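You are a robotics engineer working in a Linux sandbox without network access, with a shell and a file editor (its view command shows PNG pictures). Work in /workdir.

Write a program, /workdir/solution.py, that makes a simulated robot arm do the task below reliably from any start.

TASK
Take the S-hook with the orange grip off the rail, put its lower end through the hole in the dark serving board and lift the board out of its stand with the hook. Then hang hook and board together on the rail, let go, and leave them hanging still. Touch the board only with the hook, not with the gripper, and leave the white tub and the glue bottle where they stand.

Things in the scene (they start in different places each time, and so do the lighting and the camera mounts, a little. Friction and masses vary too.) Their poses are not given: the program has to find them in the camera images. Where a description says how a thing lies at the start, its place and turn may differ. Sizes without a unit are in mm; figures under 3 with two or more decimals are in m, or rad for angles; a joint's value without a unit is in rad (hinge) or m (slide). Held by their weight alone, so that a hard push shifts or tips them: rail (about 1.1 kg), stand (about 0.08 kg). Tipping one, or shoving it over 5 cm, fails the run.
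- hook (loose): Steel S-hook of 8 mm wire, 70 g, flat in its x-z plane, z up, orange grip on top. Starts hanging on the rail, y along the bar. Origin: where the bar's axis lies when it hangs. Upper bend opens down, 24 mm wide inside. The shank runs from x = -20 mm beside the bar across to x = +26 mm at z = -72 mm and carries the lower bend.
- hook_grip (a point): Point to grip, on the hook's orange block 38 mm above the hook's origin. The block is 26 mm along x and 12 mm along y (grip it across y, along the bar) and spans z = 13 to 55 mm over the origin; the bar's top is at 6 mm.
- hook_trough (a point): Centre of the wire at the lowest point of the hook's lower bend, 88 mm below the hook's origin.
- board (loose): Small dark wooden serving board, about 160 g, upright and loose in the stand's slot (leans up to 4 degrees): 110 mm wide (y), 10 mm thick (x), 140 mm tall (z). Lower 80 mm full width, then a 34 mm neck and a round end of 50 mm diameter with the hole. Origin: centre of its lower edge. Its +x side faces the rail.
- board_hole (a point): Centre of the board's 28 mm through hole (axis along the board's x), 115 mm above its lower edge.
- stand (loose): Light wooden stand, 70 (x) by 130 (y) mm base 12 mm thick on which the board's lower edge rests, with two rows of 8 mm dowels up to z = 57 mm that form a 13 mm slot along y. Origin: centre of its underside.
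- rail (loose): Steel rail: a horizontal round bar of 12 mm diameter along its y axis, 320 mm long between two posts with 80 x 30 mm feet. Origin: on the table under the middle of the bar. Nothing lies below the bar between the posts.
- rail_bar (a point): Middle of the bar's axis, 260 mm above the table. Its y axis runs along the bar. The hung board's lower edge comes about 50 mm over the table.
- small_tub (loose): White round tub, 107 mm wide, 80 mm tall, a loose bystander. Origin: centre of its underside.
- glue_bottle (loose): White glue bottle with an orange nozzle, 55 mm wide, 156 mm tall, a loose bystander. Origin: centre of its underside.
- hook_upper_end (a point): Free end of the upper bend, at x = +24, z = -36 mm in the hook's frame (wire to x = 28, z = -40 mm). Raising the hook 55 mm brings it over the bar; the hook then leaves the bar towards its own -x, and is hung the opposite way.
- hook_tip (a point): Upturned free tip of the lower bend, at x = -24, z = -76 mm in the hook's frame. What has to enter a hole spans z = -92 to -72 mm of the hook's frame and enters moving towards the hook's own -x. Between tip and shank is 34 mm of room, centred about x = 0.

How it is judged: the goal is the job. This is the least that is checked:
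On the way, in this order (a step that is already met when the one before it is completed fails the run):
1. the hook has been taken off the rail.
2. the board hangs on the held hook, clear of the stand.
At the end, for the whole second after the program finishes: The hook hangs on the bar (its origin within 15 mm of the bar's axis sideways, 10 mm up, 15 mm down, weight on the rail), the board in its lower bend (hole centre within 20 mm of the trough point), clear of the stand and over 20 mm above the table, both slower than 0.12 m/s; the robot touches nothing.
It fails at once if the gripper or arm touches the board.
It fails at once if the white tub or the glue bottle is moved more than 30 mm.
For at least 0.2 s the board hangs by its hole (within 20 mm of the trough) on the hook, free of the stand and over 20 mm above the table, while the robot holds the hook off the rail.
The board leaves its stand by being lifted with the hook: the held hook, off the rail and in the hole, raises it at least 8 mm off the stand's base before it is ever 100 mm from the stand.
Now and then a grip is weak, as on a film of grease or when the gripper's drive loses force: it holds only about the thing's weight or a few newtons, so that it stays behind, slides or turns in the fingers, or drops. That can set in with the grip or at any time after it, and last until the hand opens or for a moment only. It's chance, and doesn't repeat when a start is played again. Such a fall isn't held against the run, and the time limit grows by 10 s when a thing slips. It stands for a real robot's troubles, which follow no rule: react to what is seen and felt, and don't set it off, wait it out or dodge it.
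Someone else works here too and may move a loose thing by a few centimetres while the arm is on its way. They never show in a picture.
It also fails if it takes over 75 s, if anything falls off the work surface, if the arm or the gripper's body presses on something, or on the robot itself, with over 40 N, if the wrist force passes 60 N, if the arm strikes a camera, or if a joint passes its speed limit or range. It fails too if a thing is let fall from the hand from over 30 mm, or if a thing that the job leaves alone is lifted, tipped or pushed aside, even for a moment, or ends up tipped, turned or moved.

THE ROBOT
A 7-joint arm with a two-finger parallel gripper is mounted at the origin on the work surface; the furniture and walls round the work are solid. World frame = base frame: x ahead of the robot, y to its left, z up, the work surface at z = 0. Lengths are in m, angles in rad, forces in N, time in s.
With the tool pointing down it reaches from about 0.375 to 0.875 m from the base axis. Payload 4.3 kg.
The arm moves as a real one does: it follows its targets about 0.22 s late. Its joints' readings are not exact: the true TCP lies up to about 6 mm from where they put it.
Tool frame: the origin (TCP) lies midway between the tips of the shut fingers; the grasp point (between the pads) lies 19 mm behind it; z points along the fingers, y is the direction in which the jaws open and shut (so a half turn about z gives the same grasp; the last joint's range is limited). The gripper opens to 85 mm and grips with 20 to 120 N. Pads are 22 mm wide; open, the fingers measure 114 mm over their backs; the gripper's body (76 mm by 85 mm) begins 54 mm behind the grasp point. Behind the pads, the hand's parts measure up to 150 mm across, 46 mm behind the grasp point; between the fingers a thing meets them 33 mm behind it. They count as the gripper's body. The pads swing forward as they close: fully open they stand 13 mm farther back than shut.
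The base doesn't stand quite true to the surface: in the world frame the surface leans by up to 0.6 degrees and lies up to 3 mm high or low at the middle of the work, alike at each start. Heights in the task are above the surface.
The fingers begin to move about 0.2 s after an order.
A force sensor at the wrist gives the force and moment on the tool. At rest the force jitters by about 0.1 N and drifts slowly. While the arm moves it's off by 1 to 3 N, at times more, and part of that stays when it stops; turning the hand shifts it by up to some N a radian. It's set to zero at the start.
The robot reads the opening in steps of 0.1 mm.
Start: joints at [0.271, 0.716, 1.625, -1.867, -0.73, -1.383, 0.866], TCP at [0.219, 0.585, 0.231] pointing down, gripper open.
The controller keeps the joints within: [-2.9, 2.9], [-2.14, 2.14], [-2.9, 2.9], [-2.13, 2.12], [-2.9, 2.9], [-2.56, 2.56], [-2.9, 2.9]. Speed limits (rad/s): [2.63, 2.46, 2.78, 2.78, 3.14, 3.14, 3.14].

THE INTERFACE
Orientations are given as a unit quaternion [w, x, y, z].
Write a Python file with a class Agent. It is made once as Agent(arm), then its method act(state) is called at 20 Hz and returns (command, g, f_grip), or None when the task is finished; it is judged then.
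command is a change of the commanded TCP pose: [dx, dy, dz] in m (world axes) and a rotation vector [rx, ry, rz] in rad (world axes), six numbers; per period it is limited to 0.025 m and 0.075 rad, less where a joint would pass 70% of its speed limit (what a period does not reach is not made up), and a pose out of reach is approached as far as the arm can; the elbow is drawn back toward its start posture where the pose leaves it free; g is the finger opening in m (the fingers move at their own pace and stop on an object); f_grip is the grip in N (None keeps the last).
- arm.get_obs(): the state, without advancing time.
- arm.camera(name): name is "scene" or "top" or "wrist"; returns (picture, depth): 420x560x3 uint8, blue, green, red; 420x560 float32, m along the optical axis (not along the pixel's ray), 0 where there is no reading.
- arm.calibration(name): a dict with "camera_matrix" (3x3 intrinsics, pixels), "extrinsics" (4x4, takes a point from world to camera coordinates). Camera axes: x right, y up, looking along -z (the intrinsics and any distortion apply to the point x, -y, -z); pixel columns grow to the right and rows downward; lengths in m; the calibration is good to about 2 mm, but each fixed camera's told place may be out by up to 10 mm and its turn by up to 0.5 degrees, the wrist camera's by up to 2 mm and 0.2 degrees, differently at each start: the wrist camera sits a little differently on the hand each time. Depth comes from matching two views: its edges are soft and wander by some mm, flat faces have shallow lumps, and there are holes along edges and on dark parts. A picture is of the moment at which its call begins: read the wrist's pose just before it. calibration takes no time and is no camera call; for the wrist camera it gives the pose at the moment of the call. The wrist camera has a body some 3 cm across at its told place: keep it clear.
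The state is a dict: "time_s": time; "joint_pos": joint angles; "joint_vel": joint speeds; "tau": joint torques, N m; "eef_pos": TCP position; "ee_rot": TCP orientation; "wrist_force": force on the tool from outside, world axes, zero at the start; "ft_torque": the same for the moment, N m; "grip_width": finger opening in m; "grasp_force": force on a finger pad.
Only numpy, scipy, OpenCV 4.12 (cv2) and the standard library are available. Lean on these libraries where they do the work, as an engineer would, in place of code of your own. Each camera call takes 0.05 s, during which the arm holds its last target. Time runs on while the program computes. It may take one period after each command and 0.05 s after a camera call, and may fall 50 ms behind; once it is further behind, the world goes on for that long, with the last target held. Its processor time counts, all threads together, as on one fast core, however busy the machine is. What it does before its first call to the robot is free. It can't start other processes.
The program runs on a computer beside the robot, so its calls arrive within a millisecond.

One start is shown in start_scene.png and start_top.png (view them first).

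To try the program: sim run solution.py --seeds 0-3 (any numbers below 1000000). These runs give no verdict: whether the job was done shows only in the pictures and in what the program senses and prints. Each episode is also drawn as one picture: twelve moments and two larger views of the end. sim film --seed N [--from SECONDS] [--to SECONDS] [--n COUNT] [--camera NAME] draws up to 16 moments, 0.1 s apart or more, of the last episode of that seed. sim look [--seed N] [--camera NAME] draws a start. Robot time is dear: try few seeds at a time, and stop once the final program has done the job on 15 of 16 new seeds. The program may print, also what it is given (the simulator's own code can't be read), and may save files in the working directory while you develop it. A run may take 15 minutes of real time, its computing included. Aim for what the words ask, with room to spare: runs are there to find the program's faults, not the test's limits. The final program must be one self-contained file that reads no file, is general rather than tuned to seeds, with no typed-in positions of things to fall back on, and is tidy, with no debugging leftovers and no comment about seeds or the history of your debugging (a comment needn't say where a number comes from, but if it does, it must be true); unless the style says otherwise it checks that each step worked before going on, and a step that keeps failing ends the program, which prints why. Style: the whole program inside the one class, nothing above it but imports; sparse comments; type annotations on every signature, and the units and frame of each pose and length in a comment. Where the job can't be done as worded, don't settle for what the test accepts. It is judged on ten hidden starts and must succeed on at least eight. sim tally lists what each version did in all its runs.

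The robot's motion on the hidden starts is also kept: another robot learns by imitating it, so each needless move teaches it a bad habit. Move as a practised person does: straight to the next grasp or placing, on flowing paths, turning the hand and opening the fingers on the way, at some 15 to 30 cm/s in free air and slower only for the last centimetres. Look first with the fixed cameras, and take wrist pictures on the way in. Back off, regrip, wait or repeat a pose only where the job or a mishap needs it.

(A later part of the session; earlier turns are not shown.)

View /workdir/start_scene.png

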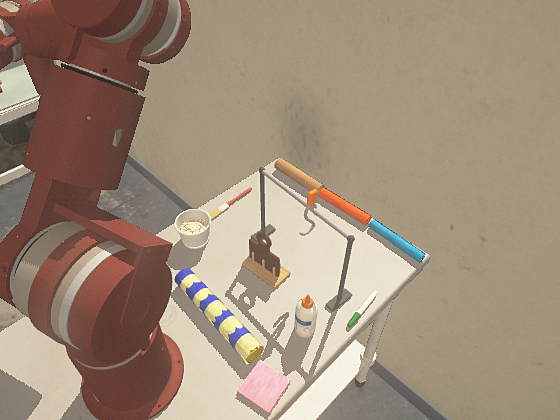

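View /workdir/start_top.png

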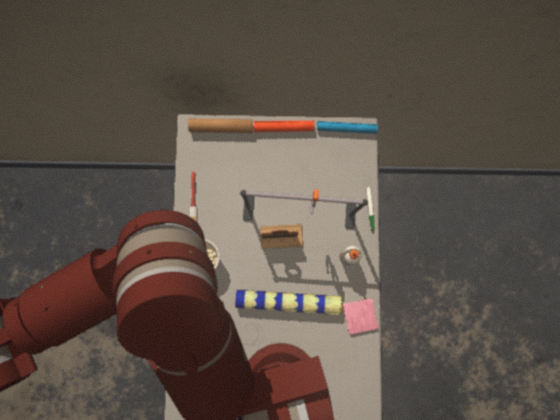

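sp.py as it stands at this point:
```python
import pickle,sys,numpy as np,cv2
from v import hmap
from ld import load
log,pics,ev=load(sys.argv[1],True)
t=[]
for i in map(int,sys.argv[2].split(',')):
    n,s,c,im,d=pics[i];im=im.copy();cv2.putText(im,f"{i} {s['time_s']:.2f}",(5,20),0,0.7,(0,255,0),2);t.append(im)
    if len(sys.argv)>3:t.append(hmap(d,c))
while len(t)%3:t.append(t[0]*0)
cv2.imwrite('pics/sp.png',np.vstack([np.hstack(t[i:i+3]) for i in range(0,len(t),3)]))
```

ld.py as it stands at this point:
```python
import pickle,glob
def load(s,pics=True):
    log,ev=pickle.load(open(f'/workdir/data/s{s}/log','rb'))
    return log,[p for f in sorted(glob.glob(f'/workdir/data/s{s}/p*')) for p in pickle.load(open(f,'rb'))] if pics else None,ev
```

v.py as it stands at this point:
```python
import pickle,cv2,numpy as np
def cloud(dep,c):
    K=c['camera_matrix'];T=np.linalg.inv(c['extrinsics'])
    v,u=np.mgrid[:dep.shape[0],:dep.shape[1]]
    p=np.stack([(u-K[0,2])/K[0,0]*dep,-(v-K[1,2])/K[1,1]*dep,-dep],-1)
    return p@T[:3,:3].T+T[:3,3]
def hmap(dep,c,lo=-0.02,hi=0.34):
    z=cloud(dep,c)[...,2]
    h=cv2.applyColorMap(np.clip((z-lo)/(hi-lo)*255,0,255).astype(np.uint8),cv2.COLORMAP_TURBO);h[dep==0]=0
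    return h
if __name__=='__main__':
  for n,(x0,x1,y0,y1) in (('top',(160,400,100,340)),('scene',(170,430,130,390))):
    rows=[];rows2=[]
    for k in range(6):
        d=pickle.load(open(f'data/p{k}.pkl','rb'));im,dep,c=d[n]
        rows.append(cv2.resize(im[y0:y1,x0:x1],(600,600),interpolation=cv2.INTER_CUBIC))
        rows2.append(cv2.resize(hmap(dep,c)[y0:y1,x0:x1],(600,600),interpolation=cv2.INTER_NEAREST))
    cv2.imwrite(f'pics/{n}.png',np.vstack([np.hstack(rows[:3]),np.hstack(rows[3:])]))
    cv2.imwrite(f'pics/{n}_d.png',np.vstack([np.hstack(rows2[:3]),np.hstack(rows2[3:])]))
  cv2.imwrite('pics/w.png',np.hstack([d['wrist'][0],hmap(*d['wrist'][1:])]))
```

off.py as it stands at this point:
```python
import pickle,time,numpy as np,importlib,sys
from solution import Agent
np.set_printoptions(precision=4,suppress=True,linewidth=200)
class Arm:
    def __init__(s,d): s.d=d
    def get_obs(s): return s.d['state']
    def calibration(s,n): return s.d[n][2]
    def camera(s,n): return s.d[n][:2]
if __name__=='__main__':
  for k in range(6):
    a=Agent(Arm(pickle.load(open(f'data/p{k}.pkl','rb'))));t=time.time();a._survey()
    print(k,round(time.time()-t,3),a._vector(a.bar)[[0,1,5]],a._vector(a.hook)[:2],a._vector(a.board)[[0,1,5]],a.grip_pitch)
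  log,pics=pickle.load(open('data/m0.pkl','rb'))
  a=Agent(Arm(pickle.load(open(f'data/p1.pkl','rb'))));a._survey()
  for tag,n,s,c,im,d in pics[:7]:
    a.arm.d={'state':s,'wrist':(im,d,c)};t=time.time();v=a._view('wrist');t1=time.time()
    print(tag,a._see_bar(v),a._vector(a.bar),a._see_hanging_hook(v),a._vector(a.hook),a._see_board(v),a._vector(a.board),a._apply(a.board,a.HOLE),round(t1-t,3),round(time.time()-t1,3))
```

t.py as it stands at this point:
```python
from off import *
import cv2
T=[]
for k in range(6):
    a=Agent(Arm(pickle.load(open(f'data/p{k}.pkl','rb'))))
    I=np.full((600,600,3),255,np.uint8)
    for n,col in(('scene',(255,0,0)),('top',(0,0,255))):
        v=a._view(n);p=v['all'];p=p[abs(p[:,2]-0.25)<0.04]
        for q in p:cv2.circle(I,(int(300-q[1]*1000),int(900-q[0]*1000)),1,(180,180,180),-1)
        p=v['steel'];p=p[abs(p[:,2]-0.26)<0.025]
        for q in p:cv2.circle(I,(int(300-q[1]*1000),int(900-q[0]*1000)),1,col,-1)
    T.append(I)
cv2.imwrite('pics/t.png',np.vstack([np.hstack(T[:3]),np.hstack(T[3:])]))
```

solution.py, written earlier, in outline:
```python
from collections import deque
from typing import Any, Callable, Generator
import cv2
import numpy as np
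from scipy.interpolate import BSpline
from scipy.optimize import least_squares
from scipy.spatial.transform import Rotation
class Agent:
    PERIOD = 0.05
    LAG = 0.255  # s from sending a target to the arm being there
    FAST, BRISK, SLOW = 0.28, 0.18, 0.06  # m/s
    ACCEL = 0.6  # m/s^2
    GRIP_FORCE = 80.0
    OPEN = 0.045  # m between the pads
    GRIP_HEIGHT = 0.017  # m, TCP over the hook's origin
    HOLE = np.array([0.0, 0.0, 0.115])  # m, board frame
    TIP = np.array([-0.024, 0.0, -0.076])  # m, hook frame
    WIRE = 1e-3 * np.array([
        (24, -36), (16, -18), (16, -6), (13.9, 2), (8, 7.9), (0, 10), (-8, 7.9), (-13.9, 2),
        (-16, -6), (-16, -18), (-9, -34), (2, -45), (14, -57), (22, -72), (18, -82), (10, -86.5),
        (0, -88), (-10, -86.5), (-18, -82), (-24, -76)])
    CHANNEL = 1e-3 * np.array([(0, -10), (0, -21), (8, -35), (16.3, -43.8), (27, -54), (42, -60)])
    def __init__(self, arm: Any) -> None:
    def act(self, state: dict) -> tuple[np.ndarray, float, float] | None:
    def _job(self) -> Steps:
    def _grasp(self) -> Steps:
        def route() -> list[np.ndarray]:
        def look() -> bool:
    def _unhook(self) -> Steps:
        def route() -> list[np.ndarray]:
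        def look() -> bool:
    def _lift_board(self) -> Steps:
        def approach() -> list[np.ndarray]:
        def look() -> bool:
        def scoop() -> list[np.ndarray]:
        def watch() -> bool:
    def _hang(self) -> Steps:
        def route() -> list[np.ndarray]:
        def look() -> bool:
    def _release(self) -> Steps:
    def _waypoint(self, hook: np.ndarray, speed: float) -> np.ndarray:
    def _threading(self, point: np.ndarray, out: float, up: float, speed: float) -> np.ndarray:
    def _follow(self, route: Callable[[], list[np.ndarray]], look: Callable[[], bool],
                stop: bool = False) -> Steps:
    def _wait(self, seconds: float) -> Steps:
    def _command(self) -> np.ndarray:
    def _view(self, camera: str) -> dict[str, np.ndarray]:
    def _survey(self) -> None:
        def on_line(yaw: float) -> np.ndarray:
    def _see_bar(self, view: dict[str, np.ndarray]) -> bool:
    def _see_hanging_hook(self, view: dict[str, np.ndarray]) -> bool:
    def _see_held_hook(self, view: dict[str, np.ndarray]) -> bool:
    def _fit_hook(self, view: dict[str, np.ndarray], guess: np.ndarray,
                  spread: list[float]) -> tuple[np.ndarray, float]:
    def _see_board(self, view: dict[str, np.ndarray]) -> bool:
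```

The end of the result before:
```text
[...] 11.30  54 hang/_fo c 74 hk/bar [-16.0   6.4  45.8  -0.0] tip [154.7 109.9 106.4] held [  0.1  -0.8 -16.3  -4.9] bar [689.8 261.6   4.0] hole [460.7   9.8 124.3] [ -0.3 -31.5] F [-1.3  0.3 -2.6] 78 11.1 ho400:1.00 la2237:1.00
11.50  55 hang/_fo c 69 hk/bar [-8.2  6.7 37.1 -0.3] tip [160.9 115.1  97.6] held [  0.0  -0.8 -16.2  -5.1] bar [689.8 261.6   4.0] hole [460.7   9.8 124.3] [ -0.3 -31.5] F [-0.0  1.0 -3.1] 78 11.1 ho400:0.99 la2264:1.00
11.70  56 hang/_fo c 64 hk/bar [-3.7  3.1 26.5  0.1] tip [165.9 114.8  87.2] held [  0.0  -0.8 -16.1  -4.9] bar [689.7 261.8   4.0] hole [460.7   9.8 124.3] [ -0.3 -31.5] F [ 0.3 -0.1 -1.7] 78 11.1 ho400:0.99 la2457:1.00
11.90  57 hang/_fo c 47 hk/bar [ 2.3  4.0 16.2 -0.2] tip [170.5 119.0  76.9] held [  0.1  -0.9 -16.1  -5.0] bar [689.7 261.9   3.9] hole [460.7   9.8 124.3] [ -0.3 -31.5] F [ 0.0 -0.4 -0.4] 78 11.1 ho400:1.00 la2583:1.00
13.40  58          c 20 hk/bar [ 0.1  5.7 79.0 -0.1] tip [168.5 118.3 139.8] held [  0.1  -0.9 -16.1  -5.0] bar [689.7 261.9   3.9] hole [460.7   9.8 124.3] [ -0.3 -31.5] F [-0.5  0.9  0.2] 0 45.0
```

```bash
cd /workdir; python3 sp.py 22 18,20,21,30,35,36,38,42,45,49,54,58; python3 - <<'E'
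from ld import load
from v import cloud
import numpy as np
from solution import Agent as A
np.set_printoptions(precision=1,suppress=True,linewidth=250,floatmode='fixed')
log,pics,ev=load(22)
n,s,c,im,d=pics[22];P=cloud(d,c);m=(d>0)&(im[...,2]>1.6*im[...,1])&(P[...,2]>0.4)
import cv2
m=cv2.erode(m.astype(np.uint8),np.ones((3,3)))>0
print(n,P[m][np.argsort(P[m][:,0])[-20]]*1e3,s['eef_pos']*1e3, np.median(P[(P[...,2]>0.3)&~m&(P[...,0]>0.8)][:,0])*1e3)
U=np.array([1e3]*3+[57.3]*3)
for l in log:
    s=l['s']
    if 3.7<s['time_s']<6.3 or 10.7<s['time_s']<13:
        B=np.linalg.inv(l['bar']);print(f"{s['time_s']:.2f}",(A._vector(B@A._pose(*l['goal'])@l['held'])*U)[:3],(A._vector(B@A._hand(s)@l['held'])*U)[[0,1,2,4]],(l['lost']*U)[:3],s['wrist_force'],round(s['grip_width']*1e3,1),round(s['grasp_force']))
E
```

View /workdir/pics/sp.png

```text
top [748.5 108.3 698.7] [684.0 102.4 278.6] 852.9699012401034
3.75 [ 0.0 83.3  1.3] [-0.4 86.1 26.5  1.9] [ 1.0 -0.7 -1.2] [ 0.5  1.1 -1.1] 45.0 0
3.80 [ 0.1 83.9  0.2] [-0.3 85.1 19.7  2.0] [ 1.0 -0.7 -1.2] [-0.6 -0.3 -1.0] 45.0 0
3.90 [ 0.1 84.2 -0.1] [ 0.5 83.4  9.4  2.0] [ 1.0 -0.6 -1.2] [-0.7  2.0 -0.2] 45.0 0
3.95 [ 0.1 84.2 -0.1] [ 0.8 82.9  5.7  2.0] [ 0.9 -0.5 -1.2] [0.7 1.0 0.4] 45.0 0
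4.00 [ 0.1 84.2 -0.1] [ 0.9 82.6  3.1  2.0] [ 0.8 -0.4 -1.3] [0.3 0.3 0.7] 45.0 0
4.05 [ 0.1 84.2 -0.1] [ 0.9 82.7  1.5  2.0] [ 0.8 -0.4 -1.4] [0.4 1.1 0.3] 45.0 0
4.10 [ 0.1 84.2 -0.1] [ 0.9 82.8  0.7  2.0] [ 0.7 -0.3 -1.4] [0.1 0.2 0.4] 45.0 0
4.15 [ 0.1 84.2 -0.1] [ 1.1 83.0  0.3  2.0] [ 0.7 -0.2 -1.4] [0.2 0.3 0.7] 45.0 0
4.20 [ 0.1 84.2 -0.1] [ 1.2 83.2  0.1  1.9] [ 0.6 -0.2 -1.4] [-0.4  0.6  0.6] 45.0 0
4.25 [ 0.1 84.2 -0.1] [ 1.3 83.3 -0.0  1.9] [ 0.5 -0.2 -1.4] [-0.0  0.4  0.4] 45.0 0
4.30 [ 0.1 84.2 -0.1] [ 1.2 83.4 -0.2  1.9] [ 0.4 -0.1 -1.4] [-0.1  0.6  0.4] 39.1 0
4.35 [ 0.1 84.2 -0.1] [ 1.1 83.5 -0.4  1.9] [ 0.4 -0.1 -1.4] [0.3 0.3 0.5] 31.7 0
4.40 [ 0.1 84.2 -0.1] [ 1.0 83.5 -0.5  1.9] [ 0.3 -0.1 -1.3] [-0.1  0.5  0.3] 24.3 0
4.45 [ 0.1 84.2 -0.1] [ 0.8 83.6 -0.6  1.9] [ 0.3 -0.0 -1.3] [-0.2  0.7  0.3] 16.7 0
4.50 [ 0.1 84.2 -0.1] [ 0.7 83.6 -0.7  1.9] [ 0.2  0.0 -1.3] [0.4 2.0 3.8] 11.1 78
4.55 [ 0.1 84.2 -0.1] [ 0.7 83.6 -0.7  1.9] [ 0.2  0.0 -1.2] [0.7 1.4 5.1] 11.1 78
4.60 [ 0.1 84.2 -0.1] [ 0.7 83.6 -0.8  1.9] [ 0.2  0.1 -1.2] [0.8 1.3 5.4] 11.1 78
4.65 [ 0.1 84.2 -0.1] [ 0.7 83.6 -0.8  1.9] [ 0.1  0.1 -1.1] [0.9 1.3 5.7] 11.1 78
4.70 [-0.8 83.9  3.2] [-0.6 83.4 -0.1  1.7] [ 0.1  0.1 -1.1] [1.3 1.2 6.0] 11.1 78
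4.85 [-0.2 83.7  7.2] [-0.6 83.5 -0.1  1.7] [ 0.1  0.2 -1.0] [1.7 1.4 6.8] 11.1 78
4.90 [ 0.2 83.3 11.2] [-0.6 83.2 -0.0  1.8] [ 0.0  0.2 -0.9] [1.5 1.2 6.9] 11.1 78
5.00 [ 0.5 83.3 15.2] [-0.6 83.2 -0.0  1.8] [ 0.0  0.2 -0.8] [1.6 1.2 7.0] 11.1 78
5.05 [ 0.2 83.4 19.1] [-0.6 83.1  0.0  1.8] [ 0.0  0.3 -0.3] [1.0 1.8 3.5] 11.1 78
5.10 [-0.9 83.4 23.0] [-0.9 82.1  0.7  1.9] [0.1 0.5 0.9] [-0.1  0.5 -1.3] 11.1 78
5.20 [-2.4 83.4 26.7] [-0.8 79.0  6.0  2.0] [0.1 1.1 1.4] [-1.3 -0.4 -2.0] 11.1 78
5.25 [-4.3 83.4 30.2] [ 0.2 79.1 10.2  1.9] [0.1 1.4 1.6] [ 0.4  0.5 -0.6] 11.1 78
5.30 [-6.5 83.4 33.7] [ 0.8 80.3 14.8  1.9] [0.0 1.4 1.6] [ 0.2  1.1 -2.3] 11.1 78
5.40 [-8.7 83.4 36.9] [-0.4 83.5 23.7  1.8] [-0.1  1.3  1.5] [0.4 0.2 0.2] 11.1 78
5.45 [-11.2  83.4  40.0] [-1.7 85.0 27.4  1.8] [-0.1  1.2  1.4] [ 0.1  0.6 -0.4] 11.1 78
5.50 [-13.8  83.5  43.0] [-2.8 86.5 30.7  1.7] [-0.2  0.5  1.3] [-0.1  1.1 -0.0] 11.1 78
5.60 [-16.6  83.5  45.9] [-5.2 88.6 37.2  1.6] [-0.2 -0.1  1.0] [-1.1  0.6 -1.3] 11.1 78
5.65 [-19.4  83.4  48.8] [-6.5 88.5 40.0  1.5] [-0.3 -0.6  0.8] [-1.1  0.9 -1.9] 11.1 78
5.70 [-22.3  83.8  51.4] [-8.2 88.4 42.1  1.5] [-0.4 -0.7  0.6] [-1.2  0.6 -1.6] 11.1 78
5.80 [-25.6  83.7  53.7] [-13.3  86.0  45.4   1.7] [-0.5 -0.8  0.5] [-1.6  0.7 -2.1] 11.1 78
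5.85 [-29.0  83.6  55.8] [-16.0  84.9  47.0   1.7] [-0.5 -0.8  0.4] [-0.2 -0.2 -0.2] 11.1 78
5.90 [-32.5  83.4  57.6] [-18.5  83.5  48.6   1.7] [-0.4 -0.7  0.4] [ 0.8  0.6 -0.5] 11.1 78
6.00 [-36.1  83.4  59.4] [-23.8  82.0  52.4   1.8] [-0.4 -0.6  0.3] [-1.3  1.2 -0.4] 11.1 78
6.05 [-39.8  83.4  61.0] [-26.7  81.4  54.3   1.9] [-0.3 -0.4  0.3] [-0.3  1.0 -0.0] 11.1 78
6.10 [-43.9  81.5  60.8] [-29.3  81.2  55.9   1.9] [-0.2 -0.3  0.2] [-1.6  0.0 -0.7] 11.1 78
6.15 [-49.2  78.1  59.2] [-31.5  81.5  57.4   1.8] [-0.2 -0.2  0.2] [-0.6  0.7 -0.8] 11.1 78
6.20 [-56.4  73.6  57.0] [-34.3  82.4  59.0   1.8] [-0.1 -0.1  0.2] [ 0.5  0.4 -0.6] 11.1 78
10.80 [-28.6   3.3  54.2] [-44.1   3.1  60.2  -0.0] [1.3 2.1 0.3] [-0.9 -0.1 -0.5] 11.1 78
10.85 [-25.3   3.4  52.0] [-40.2   3.7  59.8  -0.1] [1.3 2.0 0.3] [-0.9  0.5 -1.6] 11.1 78
10.90 [-22.0   3.4  49.4] [-36.4   4.3  58.9  -0.3] [1.2 1.8 0.2] [-1.8  0.4 -1.6] 11.1 78
11.00 [-19.2   3.5  46.6] [-30.4   5.2  56.6  -0.3] [1.2 1.7 0.1] [-0.4  0.2 -2.3] 11.1 78
11.05 [-16.4   3.6  43.8] [-27.7   5.2  55.1  -0.3] [1.1 1.5 0.0] [-0.7  0.9 -2.9] 11.1 78
11.10 [-13.6   3.5  40.9] [-25.3   5.1  53.4  -0.1] [ 1.1  1.4 -0.0] [-0.1  1.4 -1.8] 11.1 78
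11.20 [-10.9   3.6  38.0] [-20.6   5.3  49.8  -0.1] [ 1.1  1.2 -0.1] [ 0.3  1.6 -2.2] 11.1 78
11.25 [-8.4  3.6 34.9] [-18.3   5.5  47.8  -0.1] [ 1.0  1.1 -0.1] [ 0.3  0.3 -1.4] 11.1 78
11.30 [-6.0  4.0 31.6] [-16.0   6.4  45.8  -0.0] [ 1.0  0.9 -0.2] [-1.3  0.3 -2.6] 11.1 78
11.40 [-4.0  3.9 28.2] [-11.8   7.0  41.6  -0.0] [ 0.9  0.7 -0.3] [-1.4  0.4 -2.1] 11.1 78
11.45 [-2.2  3.9 24.6] [-9.8  7.0 39.3 -0.1] [ 0.8  0.5 -0.4] [-1.4 -0.1 -4.2] 11.1 78
11.50 [-0.9  3.8 21.0] [-8.2  6.7 37.1 -0.3] [ 0.8  0.4 -0.5] [-0.0  1.0 -3.1] 11.1 78
11.60 [-0.1  3.8 17.1] [-5.5  5.2 31.9 -0.2] [ 0.8  0.3 -0.5] [-0.2  1.5 -2.9] 11.1 78
11.65 [-0.0  3.7 13.1] [-4.5  4.3 29.2 -0.1] [ 0.8  0.3 -0.5] [ 0.2  0.0 -1.8] 11.1 78
11.70 [0.1 3.4 9.0] [-3.7  3.1 26.5  0.1] [ 0.9  0.4 -0.6] [ 0.3 -0.1 -1.7] 11.1 78
11.80 [0.0 3.5 5.0] [-1.3  2.7 21.0  0.2] [ 0.9  0.4 -0.6] [ 1.3 -0.1 -2.1] 11.1 78
11.85 [0.0 3.6 1.4] [ 0.5  2.9 18.5  0.1] [ 0.9  0.4 -0.7] [ 0.2 -0.2 -1.2] 11.1 78
11.90 [0.1 4.2 0.4] [ 2.3  4.0 16.2 -0.2] [ 0.6  0.4 -0.9] [ 0.0 -0.4 -0.4] 11.1 78
12.00 [0.1 4.2 0.4] [ 3.3  5.1 10.3 -0.3] [ 0.4  0.3 -1.0] [-0.2  0.1 -2.4] 11.1 78
12.05 [0.1 4.2 0.4] [ 2.6  5.8  7.0 -0.2] [ 0.3  0.2 -1.1] [-0.1  0.8 -2.1] 11.1 78
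12.10 [0.1 4.2 0.4] [ 1.5  6.5  4.0 -0.1] [ 0.2 -0.0 -1.2] [-0.6  1.0 -2.6] 11.1 78
12.15 [0.1 4.2 0.4] [0.4 6.7 1.9 0.0] [ 0.3 -0.2 -1.2] [ 1.0  0.6 -2.7] 11.1 78
12.20 [0.1 4.2 0.4] [-0.2  6.7  0.6  0.1] [ 0.3 -0.3 -1.2] [-0.4  1.1 -2.1] 11.1 78
12.25 [0.1 4.2 0.4] [-0.2  6.1  0.0  0.1] [ 0.4 -0.4 -1.1] [-2.0  4.7 15.2] 11.1 80
12.30 [0.1 4.2 0.4] [-0.0  5.3 -0.1  0.1] [ 0.4 -0.5 -1.1] [-2.6  4.5 18.3] 11.1 81
12.35 [0.1 4.2 0.4] [ 0.2  4.7 -0.0  0.0] [ 0.4 -0.5 -1.1] [-4.0  3.2 13.2] 11.1 80
12.40 [0.1 4.2 0.4] [ 0.5  4.1  0.1 -0.0] [ 0.3 -0.5 -1.0] [-0.5  0.3  0.6] 17.0 0
12.45 [0.1 4.2 0.4] [ 0.8  3.5 -0.0 -0.1] [ 0.3 -0.4 -1.0] [-0.4  0.1  0.7] 24.4 0
12.50 [0.1 4.2 0.4] [ 0.9  3.4 -0.2 -0.1] [ 0.2 -0.3 -1.0] [-0.5  0.1  0.3] 31.8 0
12.55 [0.1 4.2 3.1] [ 0.8  3.5 -0.4 -0.1] [ 0.2 -0.3 -0.9] [-0.7  0.3  0.4] 39.4 0
12.60 [0.1 4.2 8.4] [ 0.8  3.9 -0.5 -0.1] [ 0.1 -0.3 -0.8] [-0.2  0.2  0.0] 44.6 0
12.65 [ 0.1  4.3 16.4] [ 0.9  4.3 -0.4 -0.1] [ 0.1 -0.3 -0.8] [-0.2  0.2  0.4] 44.9 0
12.70 [ 0.1  4.4 27.1] [ 1.2  4.9 -0.1 -0.2] [ 0.0 -0.4 -0.8] [-0.1  0.4 -0.5] 45.0 0
12.75 [ 0.1  4.6 39.1] [ 0.8  5.1  0.6 -0.1] [ 0.0 -0.5 -0.7] [-0.1  0.5 -0.3] 45.0 0
12.80 [ 0.1  4.7 51.1] [-0.8  4.4  2.2  0.1] [ 0.1 -0.5 -0.6] [-0.1  0.5 -0.9] 45.0 0
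12.85 [ 0.1  4.8 62.3] [-2.0  3.0  6.4  0.3] [ 0.2 -0.4 -0.5] [-1.6  0.1 -1.7] 45.0 0
12.90 [ 0.1  4.9 70.5] [-2.4  1.8 13.7  0.4] [ 0.4 -0.2 -0.3] [-1.8  0.3 -1.0] 45.0 0
12.95 [ 0.1  4.9 76.1] [-1.9  1.0 23.7  0.4] [ 0.5  0.1 -0.1] [ 0.1 -0.6 -0.5] 45.0 0
```

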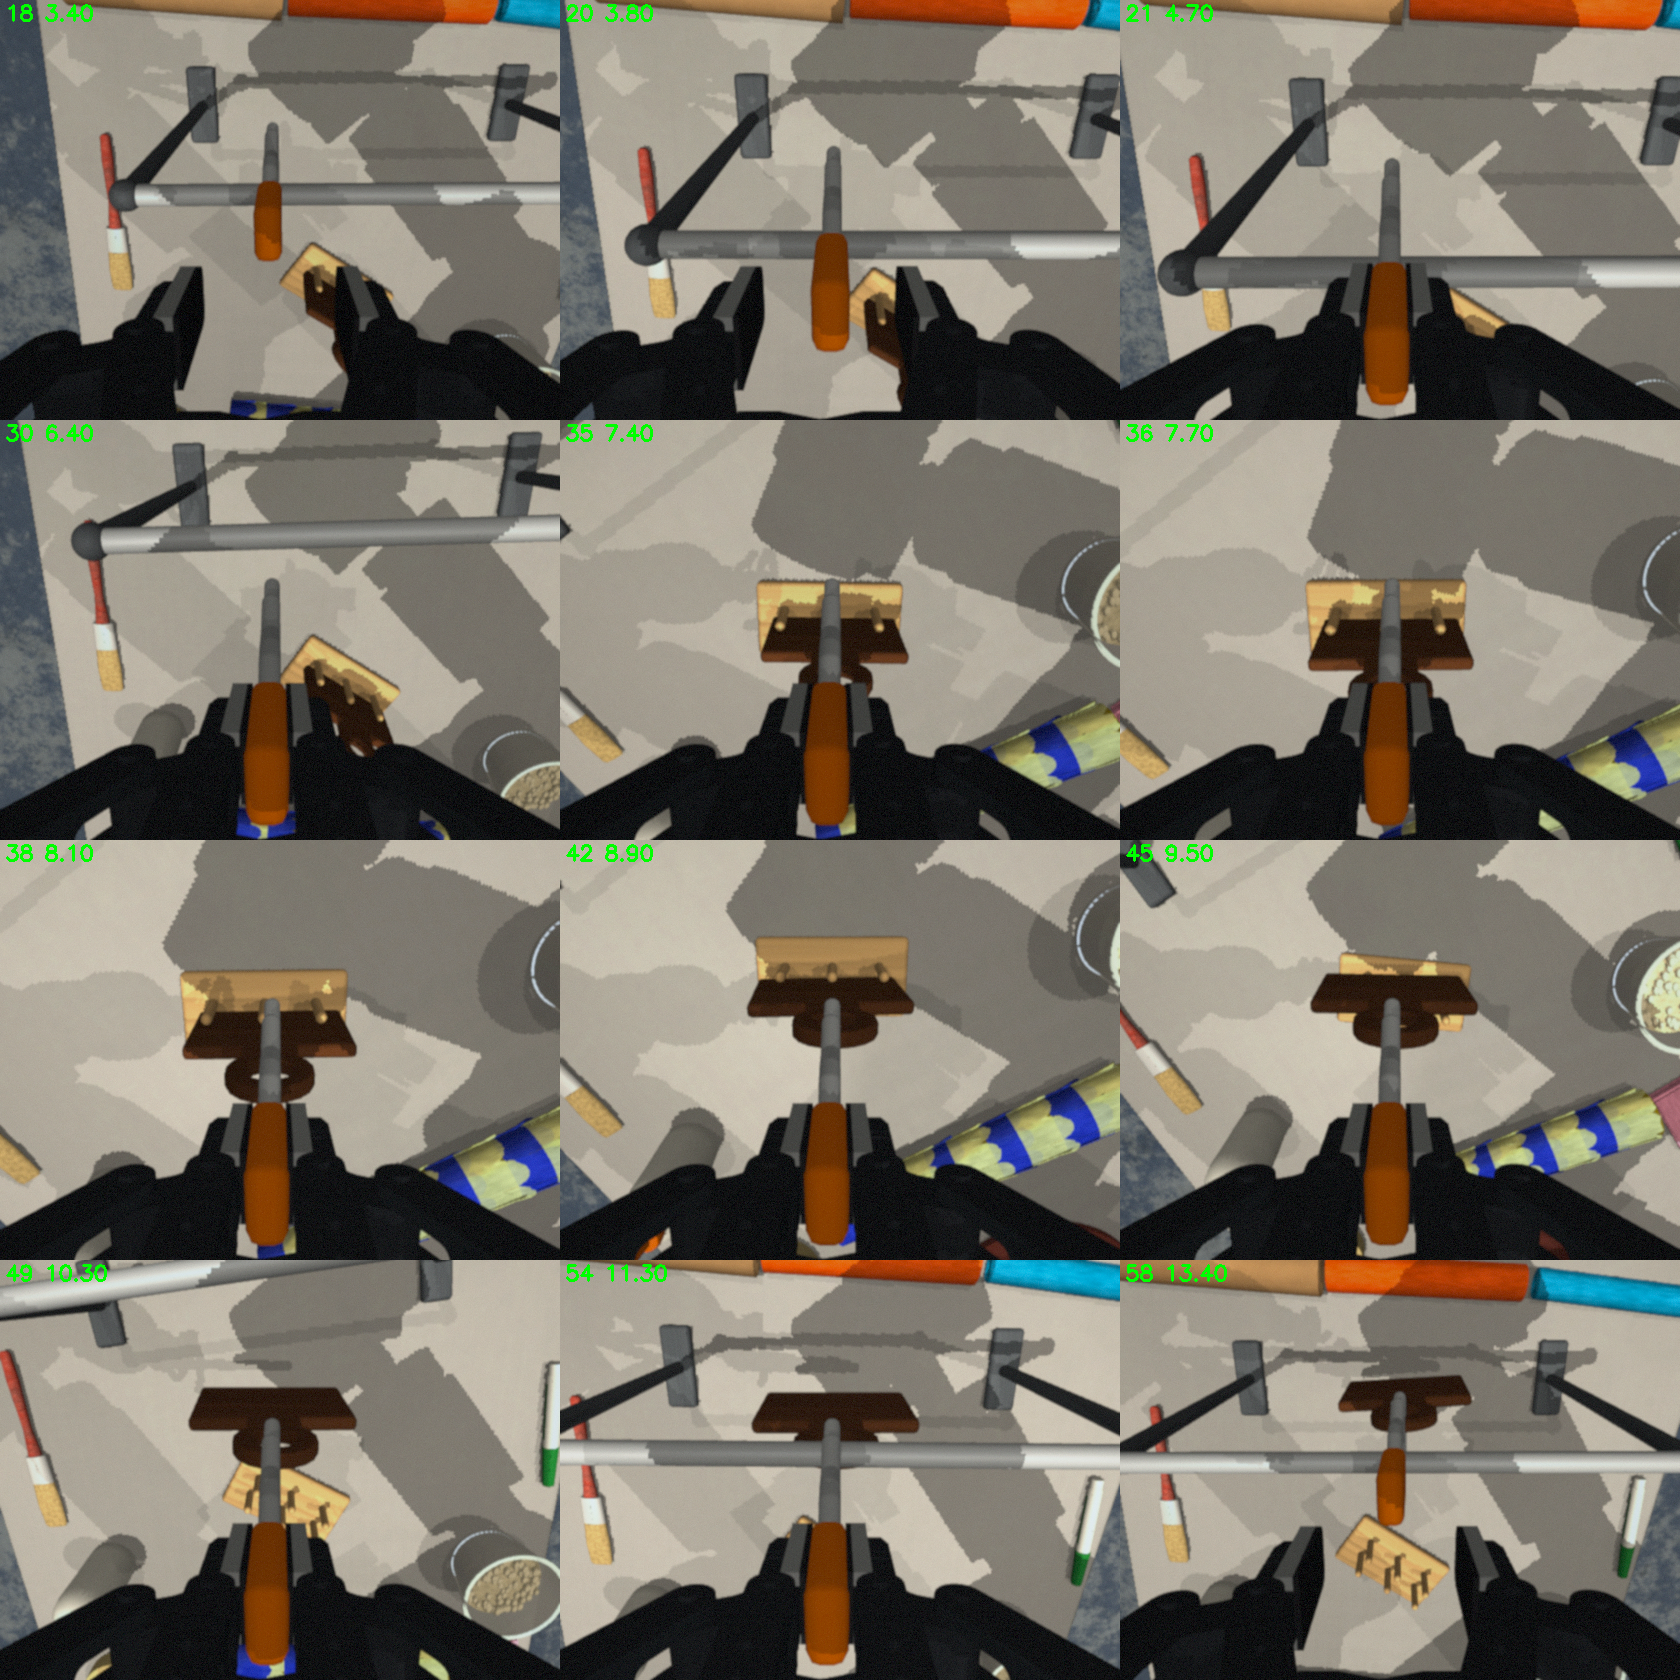

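```bash
cd /workdir; cat > t.py <<'E'
from ld import load
from v import *
from off import *
log,pics,ev=load(22)
n,s,c,im,d=pics[35];P=Agent._apply(np.linalg.inv(Agent._hand(s)),cloud(d,c))
rel=cv2.dilate(d,np.ones((3,3)))-cv2.erode(d,np.ones((3,3)))
P=P[(d>0)&(rel<0.004)&(P[...,2]>-0.01)]
for z in range(0,100,8):
    q=P[abs(P[:,2]*1e3-z-4)<4]*1e3
    if len(q)>10:
        print(z,[ (y,int(np.percentile(q[abs(abs(q[:,1])-y)<5][:,0],97))) for y in range(12,80,10) if (abs(abs(q[:,1])-y)<5).sum()>5])
n,s,c,im,d=pics[22];X=cloud(d,c)[...,0]
h=cv2.applyColorMap(np.clip((X-0.66)/0.2*255,0,255).astype(np.uint8),cv2.COLORMAP_TURBO)
cv2.imwrite('pics/t.png',np.hstack([im,h,hmap(d,c,0.4,1.0)]))
a=Agent(Arm({'state':s}))
for l in log:
    pass
last=0
for l in log:
    if l['npic']==last:continue
    last=l['npic'];i=last-1
    if i<21 or i==22:continue
    n,s,c,im,d=pics[i];a.arm.d={'state':s,'wrist':(im,d,c)};v=a._view('wrist');a.bar=l['bar'].copy();a.hook=l['hook'];ok=a._see_bar(v)
    out=f"{i} bar {ok} {(a.bar[:3,3]-l['bar'][:3,3])*1e3}"
    if i>=41:
        a.board=l['hook']@a._pose(z=-0.213);ok=a._see_board(v);ok=a._see_board(v);out+=f" board {ok} {a._apply(np.linalg.inv(l['hook'])@a.board,a.HOLE)*1e3} {np.degrees(a._vector(np.linalg.inv(l['hook'])@a.board)[3:])}"
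    print(out)
E
python3 t.py
```

View /workdir/pics/t.png

```text
0 [(12, 11)]
8 [(12, 11), (22, 6)]
16 [(12, 12), (22, 7)]
24 [(12, 11), (22, 7)]
32 [(12, 12)]
40 [(12, 14), (22, 12), (32, 13)]
48 [(12, 12), (22, 12), (32, 13), (42, 12)]
56 [(12, 17), (22, 16), (32, 12), (42, 12), (52, 12)]
64 [(12, 17), (22, 17), (32, 12), (42, 12), (52, 12)]
72 [(12, 18), (22, 17), (42, 13), (52, 13)]
80 [(12, 18), (22, 17)]
23 bar True [ 0.0658  0.454  -0.0126]
24 bar True [0.0725 0.4605 0.0695]
25 bar True [ 0.0859  0.255  -0.1736]
26 bar True [ 0.1261  0.435  -0.4332]
27 bar True [ 2.9091  1.0649 -0.0207]
28 bar True [ 0.4189  0.616  -0.3908]
29 bar True [-0.0017 -0.103  -0.0571]
30 bar True [ 0.0016 -0.021  -0.0006]
31 bar True [ 0.1245  0.0104 -0.0849]
32 bar False [0. 0. 0.]
33 bar False [0. 0. 0.]
34 bar False [0. 0. 0.]
35 bar False [0. 0. 0.]
36 bar False [0. 0. 0.]
37 bar False [0. 0. 0.]
38 bar False [0. 0. 0.]
39 bar False [0. 0. 0.]
40 bar False [0. 0. 0.]
41 bar False [0. 0. 0.] board True [  3.4427  -2.1076 -98.6293] [ 0.0001 -1.2119 -0.555 ]
42 bar False [0. 0. 0.] board True [  2.8845  -1.0246 -97.8835] [ 0.001  -0.5549 -0.6874]
43 bar False [0. 0. 0.] board True [  2.8921  -1.0531 -98.2175] [ 0.0001 -0.4022 -0.7331]
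44 bar False [0. 0. 0.] board True [  3.7906  -2.0523 -98.5246] [ 0.0023 -3.5201 -1.4935]
45 bar False [0. 0. 0.] board True [  3.4424  -1.5904 -98.5546] [ 0.0013 -1.7544 -1.9671]
46 bar False [0. 0. 0.] board True [  3.6409  -1.0446 -98.2248] [ 0.004  -4.2774  0.4161]
47 bar False [0. 0. 0.] board True [  3.7047  -2.1452 -98.6762] [-0.0046 -3.2531  0.3432]
48 bar False [0. 0. 0.] board True [  3.9354  -1.9779 -98.8466] [ 0.0009 -3.0922 -0.8992]
49 bar True [ 0.0143 -0.0294  0.0127] board True [  3.9298  -1.2936 -98.6343] [ 0.0057 -4.6688 -0.7501]
50 bar True [ 0.0238  0.0016 -0.0041] board True [  3.7105  -1.6728 -98.6827] [-0.0014 -3.0447 -0.037 ]
51 bar True [ 0.0079 -0.1101 -0.0011] board True [  4.3489  -1.9342 -99.0655] [ 0.0012 -5.3617  0.6094]
52 bar True [-0.0015  0.0199  0.0002] board True [  3.3902  -1.3943 -98.2477] [ 0.0072 -2.6496  1.0448]
53 bar True [-0.0018  0.0256  0.0003] board True [  4.4801  -1.3887 -98.6249] [-0.0026 -5.0526  0.3492]
54 bar True [ 0.0089 -0.1238 -0.0016] board True [  3.5093  -1.7369 -98.751 ] [ 0.0006 -2.6388 -0.6051]
55 bar True [-0.0003  0.0038  0.    ] board True [  3.3342  -1.4824 -98.4123] [ 0.0105 -3.8162 -0.9104]
56 bar True [-0.0323  0.1596 -0.0358] board True [  3.862   -1.2957 -98.2839] [ 0.0122 -4.3932 -0.9479]
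57 bar True [-0.0002  0.0029  0.    ] board True [  2.7735  -2.404  -98.4872] [ 0.0018 -0.9005 -0.5278]
58 bar True [ 0.1154  0.7908 -0.6884] board True [  -2.9921   -3.6029 -102.6438] [-0.0057 -3.4502  2.9411]
```

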